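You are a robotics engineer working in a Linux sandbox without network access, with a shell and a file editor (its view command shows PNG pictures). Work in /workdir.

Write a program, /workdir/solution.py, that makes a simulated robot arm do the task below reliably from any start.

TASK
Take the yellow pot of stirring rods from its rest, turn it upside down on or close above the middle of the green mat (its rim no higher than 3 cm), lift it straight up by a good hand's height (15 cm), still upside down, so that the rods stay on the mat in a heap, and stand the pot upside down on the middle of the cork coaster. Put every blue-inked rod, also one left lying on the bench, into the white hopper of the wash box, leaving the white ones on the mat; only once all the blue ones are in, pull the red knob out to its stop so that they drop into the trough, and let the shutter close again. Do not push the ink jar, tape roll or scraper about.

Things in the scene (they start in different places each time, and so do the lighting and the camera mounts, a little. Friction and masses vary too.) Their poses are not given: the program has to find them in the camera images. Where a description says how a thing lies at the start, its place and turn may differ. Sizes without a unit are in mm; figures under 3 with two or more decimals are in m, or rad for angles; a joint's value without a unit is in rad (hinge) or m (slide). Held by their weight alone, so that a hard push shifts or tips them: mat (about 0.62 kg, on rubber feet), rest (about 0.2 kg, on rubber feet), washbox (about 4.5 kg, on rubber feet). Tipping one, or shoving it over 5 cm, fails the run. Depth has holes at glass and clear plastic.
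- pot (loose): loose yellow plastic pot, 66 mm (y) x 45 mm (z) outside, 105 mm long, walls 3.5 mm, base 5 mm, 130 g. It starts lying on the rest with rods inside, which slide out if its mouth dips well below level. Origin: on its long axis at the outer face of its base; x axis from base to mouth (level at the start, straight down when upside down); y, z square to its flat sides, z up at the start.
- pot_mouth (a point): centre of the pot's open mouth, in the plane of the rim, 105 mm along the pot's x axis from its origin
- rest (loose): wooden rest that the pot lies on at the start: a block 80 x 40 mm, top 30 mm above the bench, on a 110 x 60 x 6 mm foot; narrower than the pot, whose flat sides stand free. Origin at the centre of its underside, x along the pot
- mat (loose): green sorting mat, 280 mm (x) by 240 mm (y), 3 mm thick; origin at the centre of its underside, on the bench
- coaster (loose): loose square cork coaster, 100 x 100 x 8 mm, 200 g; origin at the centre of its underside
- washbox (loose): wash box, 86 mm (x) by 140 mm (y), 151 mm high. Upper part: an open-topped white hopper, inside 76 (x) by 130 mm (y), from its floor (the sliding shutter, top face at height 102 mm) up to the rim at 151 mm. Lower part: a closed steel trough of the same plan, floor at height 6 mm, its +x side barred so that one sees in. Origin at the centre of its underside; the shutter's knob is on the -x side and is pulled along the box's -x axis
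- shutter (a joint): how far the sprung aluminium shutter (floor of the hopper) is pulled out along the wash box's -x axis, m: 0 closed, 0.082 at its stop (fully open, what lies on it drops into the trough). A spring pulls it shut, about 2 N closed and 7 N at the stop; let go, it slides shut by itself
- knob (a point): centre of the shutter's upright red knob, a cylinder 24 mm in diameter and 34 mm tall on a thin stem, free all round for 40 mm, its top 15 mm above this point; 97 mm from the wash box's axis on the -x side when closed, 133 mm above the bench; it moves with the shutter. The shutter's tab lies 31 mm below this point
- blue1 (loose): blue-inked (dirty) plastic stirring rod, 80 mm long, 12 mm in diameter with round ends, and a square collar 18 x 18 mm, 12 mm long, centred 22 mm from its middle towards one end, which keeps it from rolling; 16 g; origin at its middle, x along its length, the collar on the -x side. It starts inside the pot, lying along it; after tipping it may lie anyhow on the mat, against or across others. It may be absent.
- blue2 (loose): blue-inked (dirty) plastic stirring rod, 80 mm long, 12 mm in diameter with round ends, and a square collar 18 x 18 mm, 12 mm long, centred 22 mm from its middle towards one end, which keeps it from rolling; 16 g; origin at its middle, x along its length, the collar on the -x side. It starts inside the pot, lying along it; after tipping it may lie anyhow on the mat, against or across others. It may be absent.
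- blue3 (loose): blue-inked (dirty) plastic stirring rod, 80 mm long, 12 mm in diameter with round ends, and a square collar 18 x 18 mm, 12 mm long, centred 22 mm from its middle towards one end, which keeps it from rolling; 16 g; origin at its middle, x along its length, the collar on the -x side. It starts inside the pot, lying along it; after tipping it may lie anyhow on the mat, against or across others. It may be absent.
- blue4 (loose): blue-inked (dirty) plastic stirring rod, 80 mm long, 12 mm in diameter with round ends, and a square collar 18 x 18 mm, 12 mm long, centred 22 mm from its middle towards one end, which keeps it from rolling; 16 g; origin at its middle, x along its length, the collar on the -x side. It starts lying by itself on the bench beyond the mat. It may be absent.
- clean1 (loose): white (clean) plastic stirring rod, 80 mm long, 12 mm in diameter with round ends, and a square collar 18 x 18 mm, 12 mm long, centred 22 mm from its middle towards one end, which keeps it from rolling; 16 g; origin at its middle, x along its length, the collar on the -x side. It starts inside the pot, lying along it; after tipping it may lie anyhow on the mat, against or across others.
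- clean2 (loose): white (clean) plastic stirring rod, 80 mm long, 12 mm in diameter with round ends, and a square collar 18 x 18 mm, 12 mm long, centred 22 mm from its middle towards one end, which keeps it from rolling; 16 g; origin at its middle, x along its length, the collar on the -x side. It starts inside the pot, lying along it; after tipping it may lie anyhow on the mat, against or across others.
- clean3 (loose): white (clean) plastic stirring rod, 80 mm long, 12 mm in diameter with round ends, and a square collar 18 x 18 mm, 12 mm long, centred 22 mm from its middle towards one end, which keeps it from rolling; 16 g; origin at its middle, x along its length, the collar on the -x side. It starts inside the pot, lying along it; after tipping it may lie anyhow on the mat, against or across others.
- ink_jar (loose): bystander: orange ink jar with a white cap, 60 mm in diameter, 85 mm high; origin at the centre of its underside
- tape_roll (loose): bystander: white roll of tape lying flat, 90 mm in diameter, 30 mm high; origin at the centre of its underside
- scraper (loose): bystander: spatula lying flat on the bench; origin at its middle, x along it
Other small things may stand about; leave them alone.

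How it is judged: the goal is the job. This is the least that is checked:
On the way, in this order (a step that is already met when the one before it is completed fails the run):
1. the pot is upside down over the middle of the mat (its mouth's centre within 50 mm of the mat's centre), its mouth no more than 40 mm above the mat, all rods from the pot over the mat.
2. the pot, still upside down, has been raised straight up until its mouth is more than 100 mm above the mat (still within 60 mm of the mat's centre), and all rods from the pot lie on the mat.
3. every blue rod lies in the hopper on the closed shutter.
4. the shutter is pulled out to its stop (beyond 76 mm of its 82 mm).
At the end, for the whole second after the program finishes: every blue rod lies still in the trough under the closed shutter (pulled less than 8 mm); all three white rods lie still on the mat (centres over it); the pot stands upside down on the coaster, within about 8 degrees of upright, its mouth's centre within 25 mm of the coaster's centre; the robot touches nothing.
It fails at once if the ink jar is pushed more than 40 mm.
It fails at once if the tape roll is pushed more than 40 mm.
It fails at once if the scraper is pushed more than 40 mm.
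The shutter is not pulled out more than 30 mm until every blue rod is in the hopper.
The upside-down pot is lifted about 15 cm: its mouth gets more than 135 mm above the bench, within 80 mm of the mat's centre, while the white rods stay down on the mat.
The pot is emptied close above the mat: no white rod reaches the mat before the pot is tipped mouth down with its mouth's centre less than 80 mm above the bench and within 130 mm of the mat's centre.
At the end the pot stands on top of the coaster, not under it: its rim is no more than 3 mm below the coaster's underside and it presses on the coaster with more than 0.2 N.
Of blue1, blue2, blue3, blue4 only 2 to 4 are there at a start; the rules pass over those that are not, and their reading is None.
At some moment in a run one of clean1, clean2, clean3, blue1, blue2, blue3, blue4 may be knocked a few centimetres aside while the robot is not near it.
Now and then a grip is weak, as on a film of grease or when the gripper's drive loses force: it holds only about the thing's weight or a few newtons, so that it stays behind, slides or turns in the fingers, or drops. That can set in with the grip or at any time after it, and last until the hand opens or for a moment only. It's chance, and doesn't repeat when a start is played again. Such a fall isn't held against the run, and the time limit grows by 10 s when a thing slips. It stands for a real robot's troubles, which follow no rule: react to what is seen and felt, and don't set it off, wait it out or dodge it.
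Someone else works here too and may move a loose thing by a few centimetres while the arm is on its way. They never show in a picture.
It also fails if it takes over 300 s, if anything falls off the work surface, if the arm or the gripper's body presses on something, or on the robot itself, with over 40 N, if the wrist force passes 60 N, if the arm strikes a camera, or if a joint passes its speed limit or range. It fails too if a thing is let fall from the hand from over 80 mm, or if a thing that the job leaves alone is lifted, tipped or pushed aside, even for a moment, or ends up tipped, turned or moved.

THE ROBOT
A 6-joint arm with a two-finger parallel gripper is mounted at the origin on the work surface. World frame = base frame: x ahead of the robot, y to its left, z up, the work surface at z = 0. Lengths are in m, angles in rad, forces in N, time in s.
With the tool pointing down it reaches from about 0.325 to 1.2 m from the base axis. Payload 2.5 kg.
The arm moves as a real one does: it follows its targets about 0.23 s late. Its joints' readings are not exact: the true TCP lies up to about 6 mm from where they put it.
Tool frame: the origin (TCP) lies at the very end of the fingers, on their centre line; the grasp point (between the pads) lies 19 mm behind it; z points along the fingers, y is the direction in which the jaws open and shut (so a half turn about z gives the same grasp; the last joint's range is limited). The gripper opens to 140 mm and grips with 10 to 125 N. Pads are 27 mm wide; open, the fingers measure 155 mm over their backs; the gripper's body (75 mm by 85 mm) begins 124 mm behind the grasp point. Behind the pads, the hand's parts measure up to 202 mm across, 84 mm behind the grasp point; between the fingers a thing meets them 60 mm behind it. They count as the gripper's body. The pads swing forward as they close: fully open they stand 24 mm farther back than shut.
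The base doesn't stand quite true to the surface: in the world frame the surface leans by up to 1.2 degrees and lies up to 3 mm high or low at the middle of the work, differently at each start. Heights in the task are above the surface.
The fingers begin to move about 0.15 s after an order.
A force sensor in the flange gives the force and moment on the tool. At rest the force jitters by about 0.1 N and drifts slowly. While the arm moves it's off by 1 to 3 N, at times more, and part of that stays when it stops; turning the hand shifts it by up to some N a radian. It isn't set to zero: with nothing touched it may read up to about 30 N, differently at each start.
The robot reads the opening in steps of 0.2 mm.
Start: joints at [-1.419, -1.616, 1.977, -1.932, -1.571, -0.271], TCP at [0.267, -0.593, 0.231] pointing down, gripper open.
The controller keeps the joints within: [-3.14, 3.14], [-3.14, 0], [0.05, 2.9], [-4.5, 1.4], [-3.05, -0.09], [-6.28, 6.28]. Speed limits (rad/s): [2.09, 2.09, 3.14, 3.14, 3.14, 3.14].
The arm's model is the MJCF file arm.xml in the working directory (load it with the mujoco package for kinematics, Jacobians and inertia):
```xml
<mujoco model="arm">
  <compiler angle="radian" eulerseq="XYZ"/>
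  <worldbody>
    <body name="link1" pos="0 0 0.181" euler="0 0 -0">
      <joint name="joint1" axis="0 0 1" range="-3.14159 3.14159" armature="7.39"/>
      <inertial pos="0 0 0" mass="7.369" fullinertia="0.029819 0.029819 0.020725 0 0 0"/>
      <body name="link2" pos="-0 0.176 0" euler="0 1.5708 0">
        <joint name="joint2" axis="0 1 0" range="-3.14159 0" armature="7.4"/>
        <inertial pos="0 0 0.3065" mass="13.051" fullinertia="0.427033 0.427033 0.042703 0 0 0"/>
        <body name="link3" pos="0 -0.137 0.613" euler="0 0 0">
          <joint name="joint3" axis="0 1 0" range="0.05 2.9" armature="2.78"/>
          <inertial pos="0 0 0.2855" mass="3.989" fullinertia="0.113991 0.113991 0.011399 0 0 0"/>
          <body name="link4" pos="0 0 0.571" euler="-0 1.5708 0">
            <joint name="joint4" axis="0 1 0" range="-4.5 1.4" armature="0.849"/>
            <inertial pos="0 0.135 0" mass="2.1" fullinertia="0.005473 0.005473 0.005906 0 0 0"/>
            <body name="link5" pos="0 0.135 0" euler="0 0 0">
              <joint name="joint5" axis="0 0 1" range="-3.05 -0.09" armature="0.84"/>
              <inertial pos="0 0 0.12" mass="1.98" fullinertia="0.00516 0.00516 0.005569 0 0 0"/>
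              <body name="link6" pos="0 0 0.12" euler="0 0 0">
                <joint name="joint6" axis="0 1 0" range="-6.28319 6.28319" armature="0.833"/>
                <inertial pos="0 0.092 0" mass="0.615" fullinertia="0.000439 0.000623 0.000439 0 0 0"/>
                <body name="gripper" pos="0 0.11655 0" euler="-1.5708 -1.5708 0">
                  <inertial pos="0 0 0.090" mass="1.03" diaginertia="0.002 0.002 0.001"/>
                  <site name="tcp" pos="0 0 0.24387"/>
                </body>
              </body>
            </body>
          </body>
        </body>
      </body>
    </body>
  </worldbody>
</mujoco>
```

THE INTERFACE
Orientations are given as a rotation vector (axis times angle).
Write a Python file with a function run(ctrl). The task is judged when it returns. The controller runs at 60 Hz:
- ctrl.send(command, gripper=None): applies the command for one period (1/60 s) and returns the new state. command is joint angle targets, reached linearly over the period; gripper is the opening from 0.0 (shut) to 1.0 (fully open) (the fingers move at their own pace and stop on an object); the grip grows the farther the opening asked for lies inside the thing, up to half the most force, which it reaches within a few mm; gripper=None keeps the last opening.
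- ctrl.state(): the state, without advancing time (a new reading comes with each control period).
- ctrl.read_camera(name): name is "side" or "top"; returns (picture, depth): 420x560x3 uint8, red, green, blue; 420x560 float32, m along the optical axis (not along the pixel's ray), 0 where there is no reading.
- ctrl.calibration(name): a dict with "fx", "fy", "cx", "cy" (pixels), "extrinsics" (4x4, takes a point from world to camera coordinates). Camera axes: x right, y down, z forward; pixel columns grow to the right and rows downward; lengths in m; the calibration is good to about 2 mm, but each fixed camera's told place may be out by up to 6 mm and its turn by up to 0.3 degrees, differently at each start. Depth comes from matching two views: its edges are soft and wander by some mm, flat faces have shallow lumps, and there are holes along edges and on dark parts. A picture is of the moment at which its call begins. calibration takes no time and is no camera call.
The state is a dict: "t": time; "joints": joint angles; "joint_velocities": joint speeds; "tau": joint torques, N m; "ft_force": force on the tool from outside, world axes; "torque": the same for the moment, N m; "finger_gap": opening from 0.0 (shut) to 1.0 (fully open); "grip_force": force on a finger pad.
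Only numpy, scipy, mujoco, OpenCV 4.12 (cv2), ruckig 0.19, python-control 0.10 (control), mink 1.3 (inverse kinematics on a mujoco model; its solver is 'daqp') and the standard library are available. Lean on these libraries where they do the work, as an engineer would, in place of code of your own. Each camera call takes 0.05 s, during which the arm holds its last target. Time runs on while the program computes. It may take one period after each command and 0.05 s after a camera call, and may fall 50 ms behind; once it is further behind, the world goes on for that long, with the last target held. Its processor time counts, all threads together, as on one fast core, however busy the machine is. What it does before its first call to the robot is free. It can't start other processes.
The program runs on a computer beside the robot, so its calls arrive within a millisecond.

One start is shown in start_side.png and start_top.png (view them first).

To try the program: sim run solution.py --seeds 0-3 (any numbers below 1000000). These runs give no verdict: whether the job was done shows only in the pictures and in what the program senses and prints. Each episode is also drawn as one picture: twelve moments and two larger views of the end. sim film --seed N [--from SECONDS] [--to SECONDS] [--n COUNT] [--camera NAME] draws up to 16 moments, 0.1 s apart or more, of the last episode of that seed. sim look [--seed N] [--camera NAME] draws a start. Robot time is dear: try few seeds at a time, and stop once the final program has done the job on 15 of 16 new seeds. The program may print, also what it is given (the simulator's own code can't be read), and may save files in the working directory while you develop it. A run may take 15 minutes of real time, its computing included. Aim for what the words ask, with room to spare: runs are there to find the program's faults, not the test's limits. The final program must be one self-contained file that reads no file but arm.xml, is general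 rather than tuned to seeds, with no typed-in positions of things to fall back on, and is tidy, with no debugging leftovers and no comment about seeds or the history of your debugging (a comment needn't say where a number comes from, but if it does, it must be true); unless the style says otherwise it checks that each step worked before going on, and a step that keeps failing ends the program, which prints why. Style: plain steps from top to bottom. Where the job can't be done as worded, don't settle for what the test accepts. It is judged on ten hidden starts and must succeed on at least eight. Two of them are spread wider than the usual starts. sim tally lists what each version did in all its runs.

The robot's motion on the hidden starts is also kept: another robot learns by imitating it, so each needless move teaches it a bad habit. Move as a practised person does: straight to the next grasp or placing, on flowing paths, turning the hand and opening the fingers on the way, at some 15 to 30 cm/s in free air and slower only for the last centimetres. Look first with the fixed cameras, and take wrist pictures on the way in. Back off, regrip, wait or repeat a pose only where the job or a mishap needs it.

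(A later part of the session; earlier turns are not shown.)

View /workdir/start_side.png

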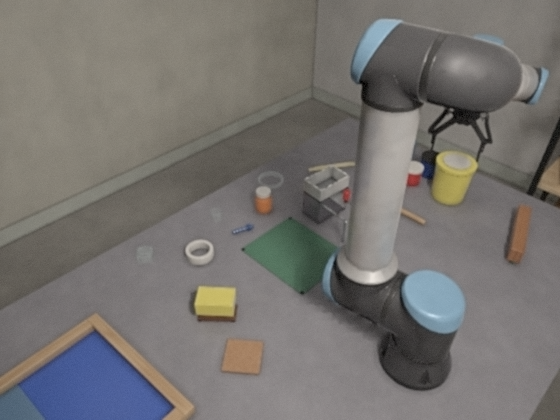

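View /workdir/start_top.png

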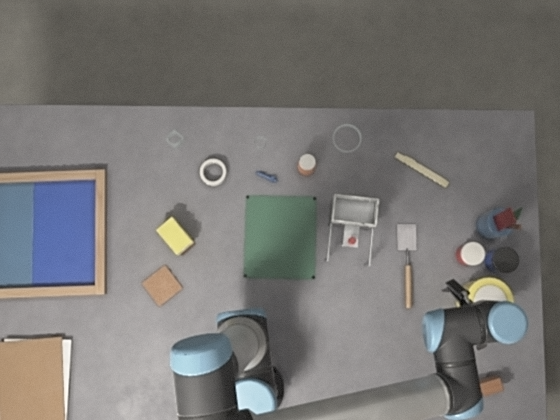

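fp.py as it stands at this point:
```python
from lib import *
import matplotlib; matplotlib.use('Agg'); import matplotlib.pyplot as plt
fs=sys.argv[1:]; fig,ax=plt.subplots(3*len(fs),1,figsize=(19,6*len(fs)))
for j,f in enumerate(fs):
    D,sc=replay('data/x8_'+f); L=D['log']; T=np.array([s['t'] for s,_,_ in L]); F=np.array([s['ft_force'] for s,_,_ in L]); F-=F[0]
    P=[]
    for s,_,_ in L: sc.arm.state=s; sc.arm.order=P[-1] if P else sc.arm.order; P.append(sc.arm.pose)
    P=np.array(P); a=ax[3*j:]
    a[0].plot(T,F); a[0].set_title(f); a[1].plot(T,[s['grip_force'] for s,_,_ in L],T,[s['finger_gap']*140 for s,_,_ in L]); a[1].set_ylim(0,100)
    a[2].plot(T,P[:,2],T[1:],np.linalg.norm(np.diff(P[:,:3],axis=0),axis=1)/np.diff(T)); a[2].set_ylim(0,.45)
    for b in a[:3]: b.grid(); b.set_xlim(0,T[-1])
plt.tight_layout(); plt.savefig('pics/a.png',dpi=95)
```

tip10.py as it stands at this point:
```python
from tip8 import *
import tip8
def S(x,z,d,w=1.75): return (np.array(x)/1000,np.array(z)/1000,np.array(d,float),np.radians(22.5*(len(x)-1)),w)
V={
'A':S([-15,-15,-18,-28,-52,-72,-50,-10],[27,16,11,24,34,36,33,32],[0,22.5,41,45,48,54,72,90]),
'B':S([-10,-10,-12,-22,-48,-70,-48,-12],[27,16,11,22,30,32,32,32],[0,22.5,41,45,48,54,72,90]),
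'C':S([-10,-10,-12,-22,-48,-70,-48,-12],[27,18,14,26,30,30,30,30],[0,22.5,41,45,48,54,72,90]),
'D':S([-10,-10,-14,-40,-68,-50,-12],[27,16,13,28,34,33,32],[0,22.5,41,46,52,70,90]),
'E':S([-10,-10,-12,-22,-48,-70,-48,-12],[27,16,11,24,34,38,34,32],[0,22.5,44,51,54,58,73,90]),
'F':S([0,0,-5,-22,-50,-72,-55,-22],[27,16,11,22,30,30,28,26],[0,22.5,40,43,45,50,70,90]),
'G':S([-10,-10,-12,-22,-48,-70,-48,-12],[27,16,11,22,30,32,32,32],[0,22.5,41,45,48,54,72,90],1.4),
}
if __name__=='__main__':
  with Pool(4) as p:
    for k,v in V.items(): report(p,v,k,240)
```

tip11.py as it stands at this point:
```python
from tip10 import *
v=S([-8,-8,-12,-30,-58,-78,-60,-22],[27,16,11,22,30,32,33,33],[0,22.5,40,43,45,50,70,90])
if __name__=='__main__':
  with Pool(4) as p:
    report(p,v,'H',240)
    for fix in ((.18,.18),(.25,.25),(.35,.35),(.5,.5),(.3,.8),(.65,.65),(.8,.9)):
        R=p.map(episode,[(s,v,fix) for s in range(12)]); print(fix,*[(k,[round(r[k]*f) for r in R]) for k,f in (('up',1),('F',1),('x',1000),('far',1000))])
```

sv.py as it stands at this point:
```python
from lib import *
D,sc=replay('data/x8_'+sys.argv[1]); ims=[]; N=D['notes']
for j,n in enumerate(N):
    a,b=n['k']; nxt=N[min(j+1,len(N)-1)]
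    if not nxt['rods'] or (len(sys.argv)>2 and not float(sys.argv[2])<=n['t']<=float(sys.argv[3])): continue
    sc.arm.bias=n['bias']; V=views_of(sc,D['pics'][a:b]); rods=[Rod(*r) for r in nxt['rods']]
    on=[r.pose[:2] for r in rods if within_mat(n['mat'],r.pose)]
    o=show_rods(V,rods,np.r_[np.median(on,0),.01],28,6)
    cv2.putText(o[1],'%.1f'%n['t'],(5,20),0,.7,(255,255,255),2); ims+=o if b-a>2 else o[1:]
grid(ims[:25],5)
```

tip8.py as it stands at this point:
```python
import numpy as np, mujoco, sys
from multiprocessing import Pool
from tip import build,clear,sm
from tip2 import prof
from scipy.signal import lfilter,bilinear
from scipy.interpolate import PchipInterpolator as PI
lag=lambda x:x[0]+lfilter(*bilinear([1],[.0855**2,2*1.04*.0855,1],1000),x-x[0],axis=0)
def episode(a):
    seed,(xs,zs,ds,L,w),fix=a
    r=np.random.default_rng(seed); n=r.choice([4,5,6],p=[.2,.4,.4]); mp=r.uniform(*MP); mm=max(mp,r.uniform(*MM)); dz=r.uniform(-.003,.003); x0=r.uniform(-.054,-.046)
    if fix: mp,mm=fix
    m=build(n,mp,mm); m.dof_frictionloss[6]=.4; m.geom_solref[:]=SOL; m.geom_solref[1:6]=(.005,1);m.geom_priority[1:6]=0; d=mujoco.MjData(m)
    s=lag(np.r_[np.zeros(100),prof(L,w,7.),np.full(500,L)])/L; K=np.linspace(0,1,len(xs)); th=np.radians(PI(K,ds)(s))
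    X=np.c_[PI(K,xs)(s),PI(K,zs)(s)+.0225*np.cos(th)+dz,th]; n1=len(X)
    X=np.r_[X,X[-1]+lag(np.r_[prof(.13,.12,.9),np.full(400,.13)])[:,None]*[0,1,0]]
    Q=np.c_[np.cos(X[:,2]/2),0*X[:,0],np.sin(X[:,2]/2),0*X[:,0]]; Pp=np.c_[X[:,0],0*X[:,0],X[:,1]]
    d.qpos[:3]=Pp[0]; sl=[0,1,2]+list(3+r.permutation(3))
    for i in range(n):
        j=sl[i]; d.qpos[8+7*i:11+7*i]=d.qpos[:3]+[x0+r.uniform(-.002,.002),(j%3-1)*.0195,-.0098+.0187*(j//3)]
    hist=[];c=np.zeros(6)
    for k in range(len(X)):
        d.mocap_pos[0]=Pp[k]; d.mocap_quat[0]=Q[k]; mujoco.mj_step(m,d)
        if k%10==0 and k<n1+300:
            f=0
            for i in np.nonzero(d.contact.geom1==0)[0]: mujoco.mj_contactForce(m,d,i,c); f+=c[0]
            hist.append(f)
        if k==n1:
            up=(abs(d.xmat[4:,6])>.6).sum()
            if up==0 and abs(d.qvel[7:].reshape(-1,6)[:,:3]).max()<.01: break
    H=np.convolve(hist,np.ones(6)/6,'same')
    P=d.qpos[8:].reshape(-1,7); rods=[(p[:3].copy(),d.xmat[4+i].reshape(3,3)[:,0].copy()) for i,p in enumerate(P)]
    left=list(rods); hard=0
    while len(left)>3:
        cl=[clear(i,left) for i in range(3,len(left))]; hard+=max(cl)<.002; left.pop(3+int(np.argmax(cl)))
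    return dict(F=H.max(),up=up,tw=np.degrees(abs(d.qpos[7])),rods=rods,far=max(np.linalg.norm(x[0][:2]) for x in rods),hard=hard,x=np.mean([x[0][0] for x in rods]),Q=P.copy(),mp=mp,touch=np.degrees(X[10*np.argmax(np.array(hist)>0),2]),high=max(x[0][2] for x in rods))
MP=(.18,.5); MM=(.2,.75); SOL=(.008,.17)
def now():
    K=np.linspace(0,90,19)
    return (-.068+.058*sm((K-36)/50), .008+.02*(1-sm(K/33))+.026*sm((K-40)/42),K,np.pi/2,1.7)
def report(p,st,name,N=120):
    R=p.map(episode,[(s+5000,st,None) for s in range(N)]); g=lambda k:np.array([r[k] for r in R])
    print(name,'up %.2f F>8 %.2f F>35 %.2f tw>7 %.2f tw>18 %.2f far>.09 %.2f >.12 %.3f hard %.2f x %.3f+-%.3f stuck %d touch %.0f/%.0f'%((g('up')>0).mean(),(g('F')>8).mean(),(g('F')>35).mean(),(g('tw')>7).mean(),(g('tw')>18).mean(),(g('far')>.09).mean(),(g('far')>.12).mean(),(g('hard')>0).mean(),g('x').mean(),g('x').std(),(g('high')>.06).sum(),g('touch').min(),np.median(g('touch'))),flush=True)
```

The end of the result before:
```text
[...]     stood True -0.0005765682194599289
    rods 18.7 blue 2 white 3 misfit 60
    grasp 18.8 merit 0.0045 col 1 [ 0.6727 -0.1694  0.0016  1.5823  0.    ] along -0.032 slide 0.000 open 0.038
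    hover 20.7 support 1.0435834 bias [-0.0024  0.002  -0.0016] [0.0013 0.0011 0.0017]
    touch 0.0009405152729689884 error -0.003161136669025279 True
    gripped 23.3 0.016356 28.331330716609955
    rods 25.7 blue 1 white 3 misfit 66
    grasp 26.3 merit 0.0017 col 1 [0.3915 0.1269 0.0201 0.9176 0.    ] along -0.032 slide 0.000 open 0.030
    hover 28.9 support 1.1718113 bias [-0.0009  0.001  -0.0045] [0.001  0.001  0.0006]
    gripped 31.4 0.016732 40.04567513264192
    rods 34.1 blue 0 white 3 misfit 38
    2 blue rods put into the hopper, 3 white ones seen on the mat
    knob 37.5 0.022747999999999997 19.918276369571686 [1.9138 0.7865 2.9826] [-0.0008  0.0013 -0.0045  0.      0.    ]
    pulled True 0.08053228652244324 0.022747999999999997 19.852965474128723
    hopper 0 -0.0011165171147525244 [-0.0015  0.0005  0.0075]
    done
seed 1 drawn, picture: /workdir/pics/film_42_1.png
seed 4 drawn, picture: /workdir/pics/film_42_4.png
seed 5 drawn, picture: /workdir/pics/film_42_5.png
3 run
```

```bash
cd /workdir; python sv.py 11845; cp pics/a.png pics/b.png; python fp.py 20054 16112
```

View /workdir/pics/a.png

View /workdir/pics/b.png

```text
numpy/_core/fromnumeric.py:3860: RuntimeWarning: Mean of empty slice.
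  return _methods._mean(a, axis=axis, dtype=dtype,
numpy/_core/_methods.py:144: RuntimeWarning: invalid value encountered in scalar divide
  ret = ret.dtype.type(ret / rcount)
Traceback (most recent call last):
  File "/workdir/sv.py", line 8, in <module>
    o=show_rods(V,rods,np.r_[np.median(on,0),.01],28,6)
  File "/workdir/lib.py", line 60, in show_rods
    im=crop(v,c,half,z); org=np.round(v.camera.project(c)).astype(int)-half; px=lambda p:tuple(np.round((v.camera.project(p)-org+.5)*z-.5).astype(int).tolist())
  File "/workdir/lib.py", line 32, in crop
    c=view.camera.project(p); o=np.round(c).astype(int)-half
  File "<string>", line 134, in project
ValueError: operands could not be broadcast together with shapes (2,) (3,)
```

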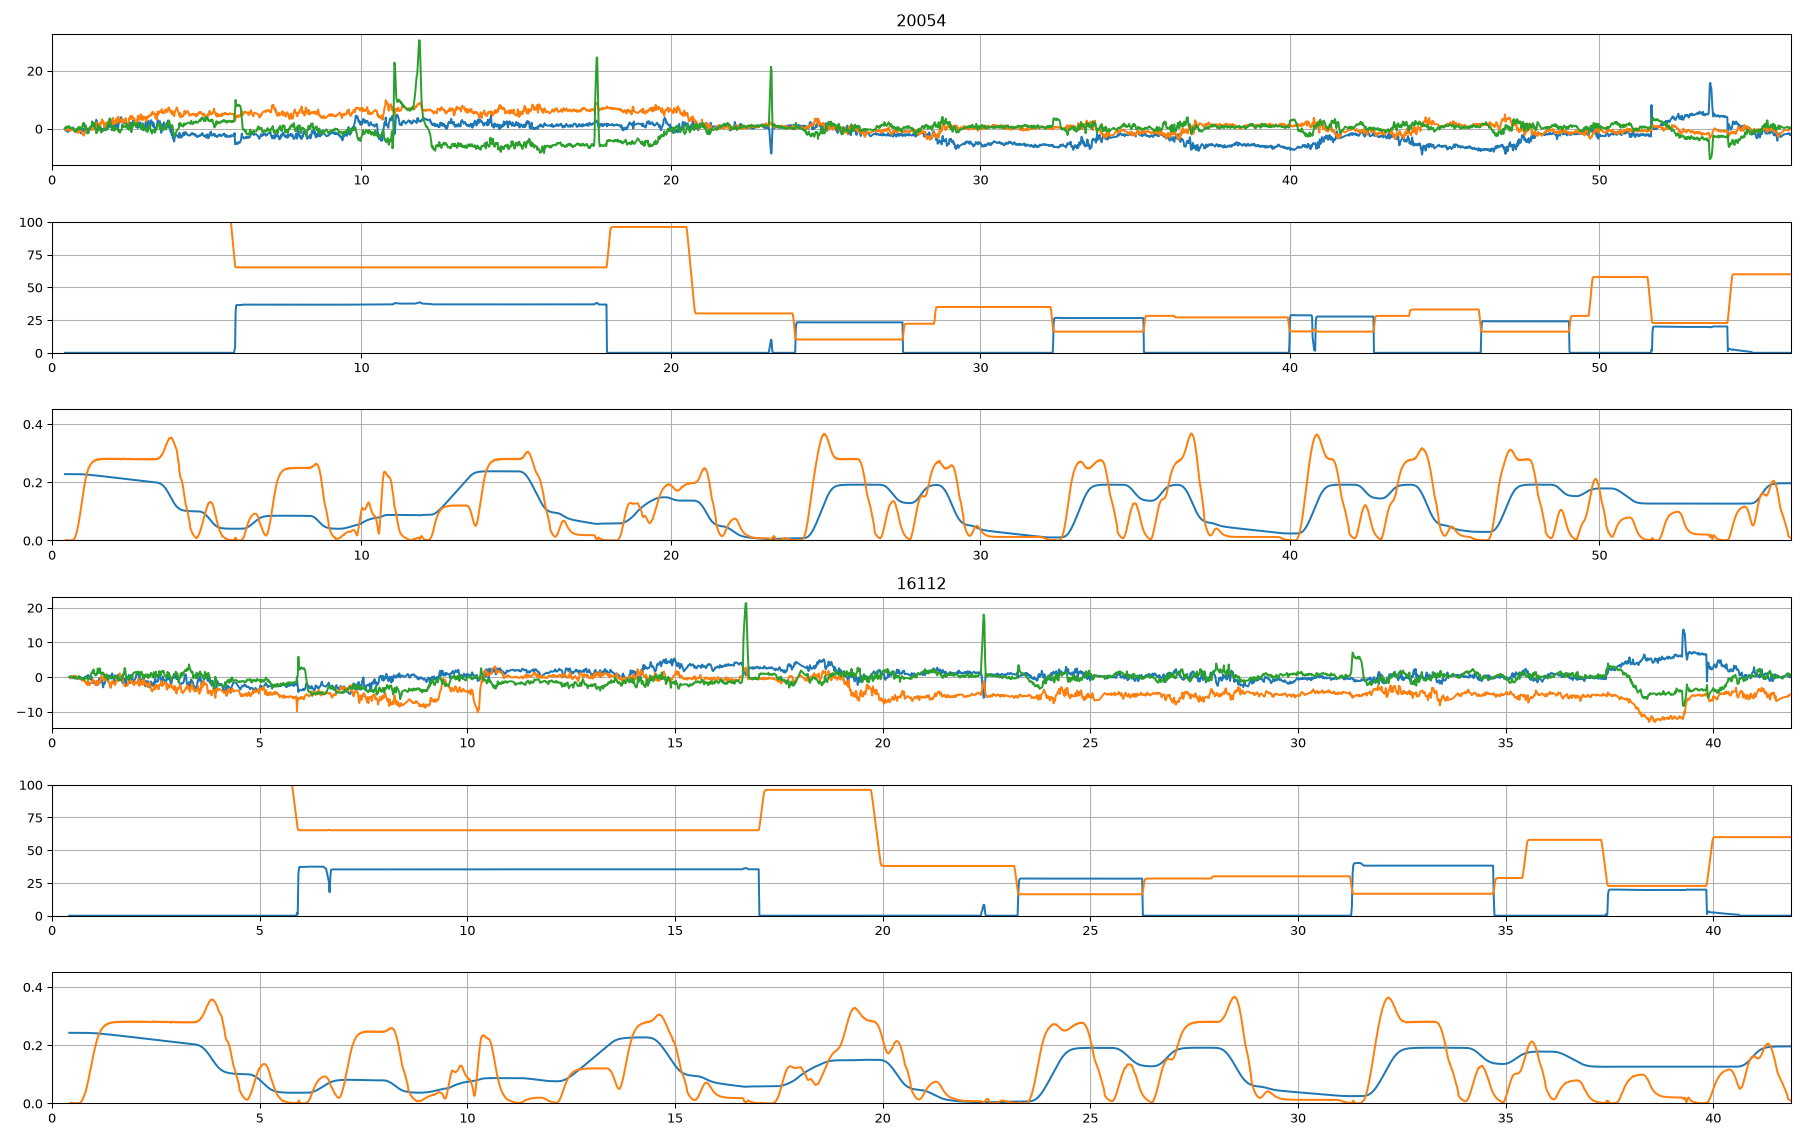

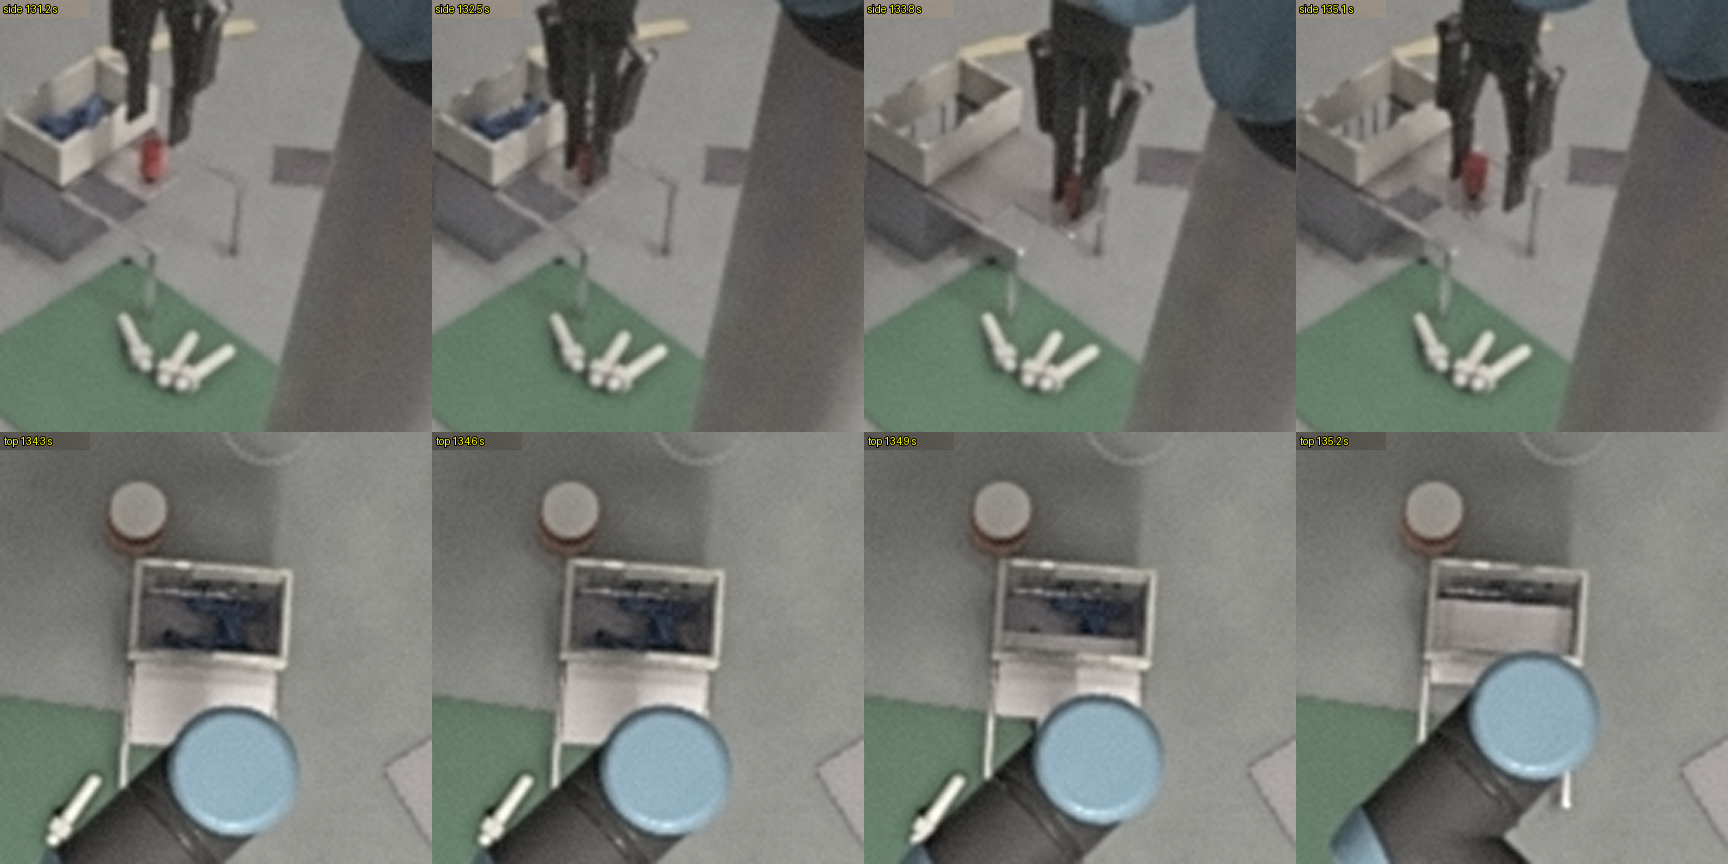

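```bash
cd /workdir; sed -i "s/    on=\[r.pose\[:2\] for r in rods if within_mat(n\['mat'\],r.pose)\]/&\n    if not on: continue/" sv.py; sed -i 's/MP=(.18,.5); MM=(.2,.75); SOL=(.008,.17)/MP=(.22,.4); MM=(.2,.55); SOL=(.008,.3)/' tip8.py; cat > tip11.py <<'E'
from tip10 import *
X=[-35,-35,-39,-56,-82,-98]; Z=[27,16,11,22,30,32]; D=[0,22.5,40,43,45,50]
V={'now33':S(X+[-70,-20],Z+[33,33],D+[70,90]),
'now25':S(X+[-70,-20],Z+[30,25],D+[70,90]),
'P':S(X+[-95,-75,-20],Z+[27,24,24],D+[69,88,90]),
'P2':S(X+[-95,-68,-20],Z+[24,21,23],D+[68,84,90]),
'P3':S(X+[-98,-80,-25],Z+[25,21,21],D+[69,88,90]),
'R':S(X+[-65,-5,22],Z+[38,38,25],D+[68,85,90]),
}
if __name__=='__main__':
  with Pool(4) as p:
    for k,v in V.items(): report(p,v,k,240)
E
time python tip11.py
```

```text
now33 up 0.00 F>8 0.00 F>35 0.00 tw>7 0.00 tw>18 0.00 far>.09 0.00 >.12 0.000 hard 0.28 x -0.014+-0.018 stuck 0 touch 23/32
now25 up 0.00 F>8 0.01 F>35 0.00 tw>7 0.00 tw>18 0.00 far>.09 0.00 >.12 0.000 hard 0.28 x -0.014+-0.018 stuck 0 touch 23/32
P up 0.00 F>8 0.00 F>35 0.00 tw>7 0.00 tw>18 0.00 far>.09 0.00 >.12 0.000 hard 0.30 x -0.013+-0.017 stuck 0 touch 23/32
P2 up 0.00 F>8 0.01 F>35 0.00 tw>7 0.00 tw>18 0.00 far>.09 0.00 >.12 0.000 hard 0.29 x -0.013+-0.017 stuck 0 touch 23/32
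P3 up 0.00 F>8 0.00 F>35 0.00 tw>7 0.00 tw>18 0.00 far>.09 0.00 >.12 0.000 hard 0.28 x -0.012+-0.017 stuck 0 touch 23/32
R up 0.00 F>8 0.00 F>35 0.00 tw>7 0.00 tw>18 0.00 far>.09 0.00 >.12 0.000 hard 0.29 x -0.014+-0.018 stuck 0 touch 23/32

real	1m18.938s
user	5m3.216s
sys	0m0.298s
```

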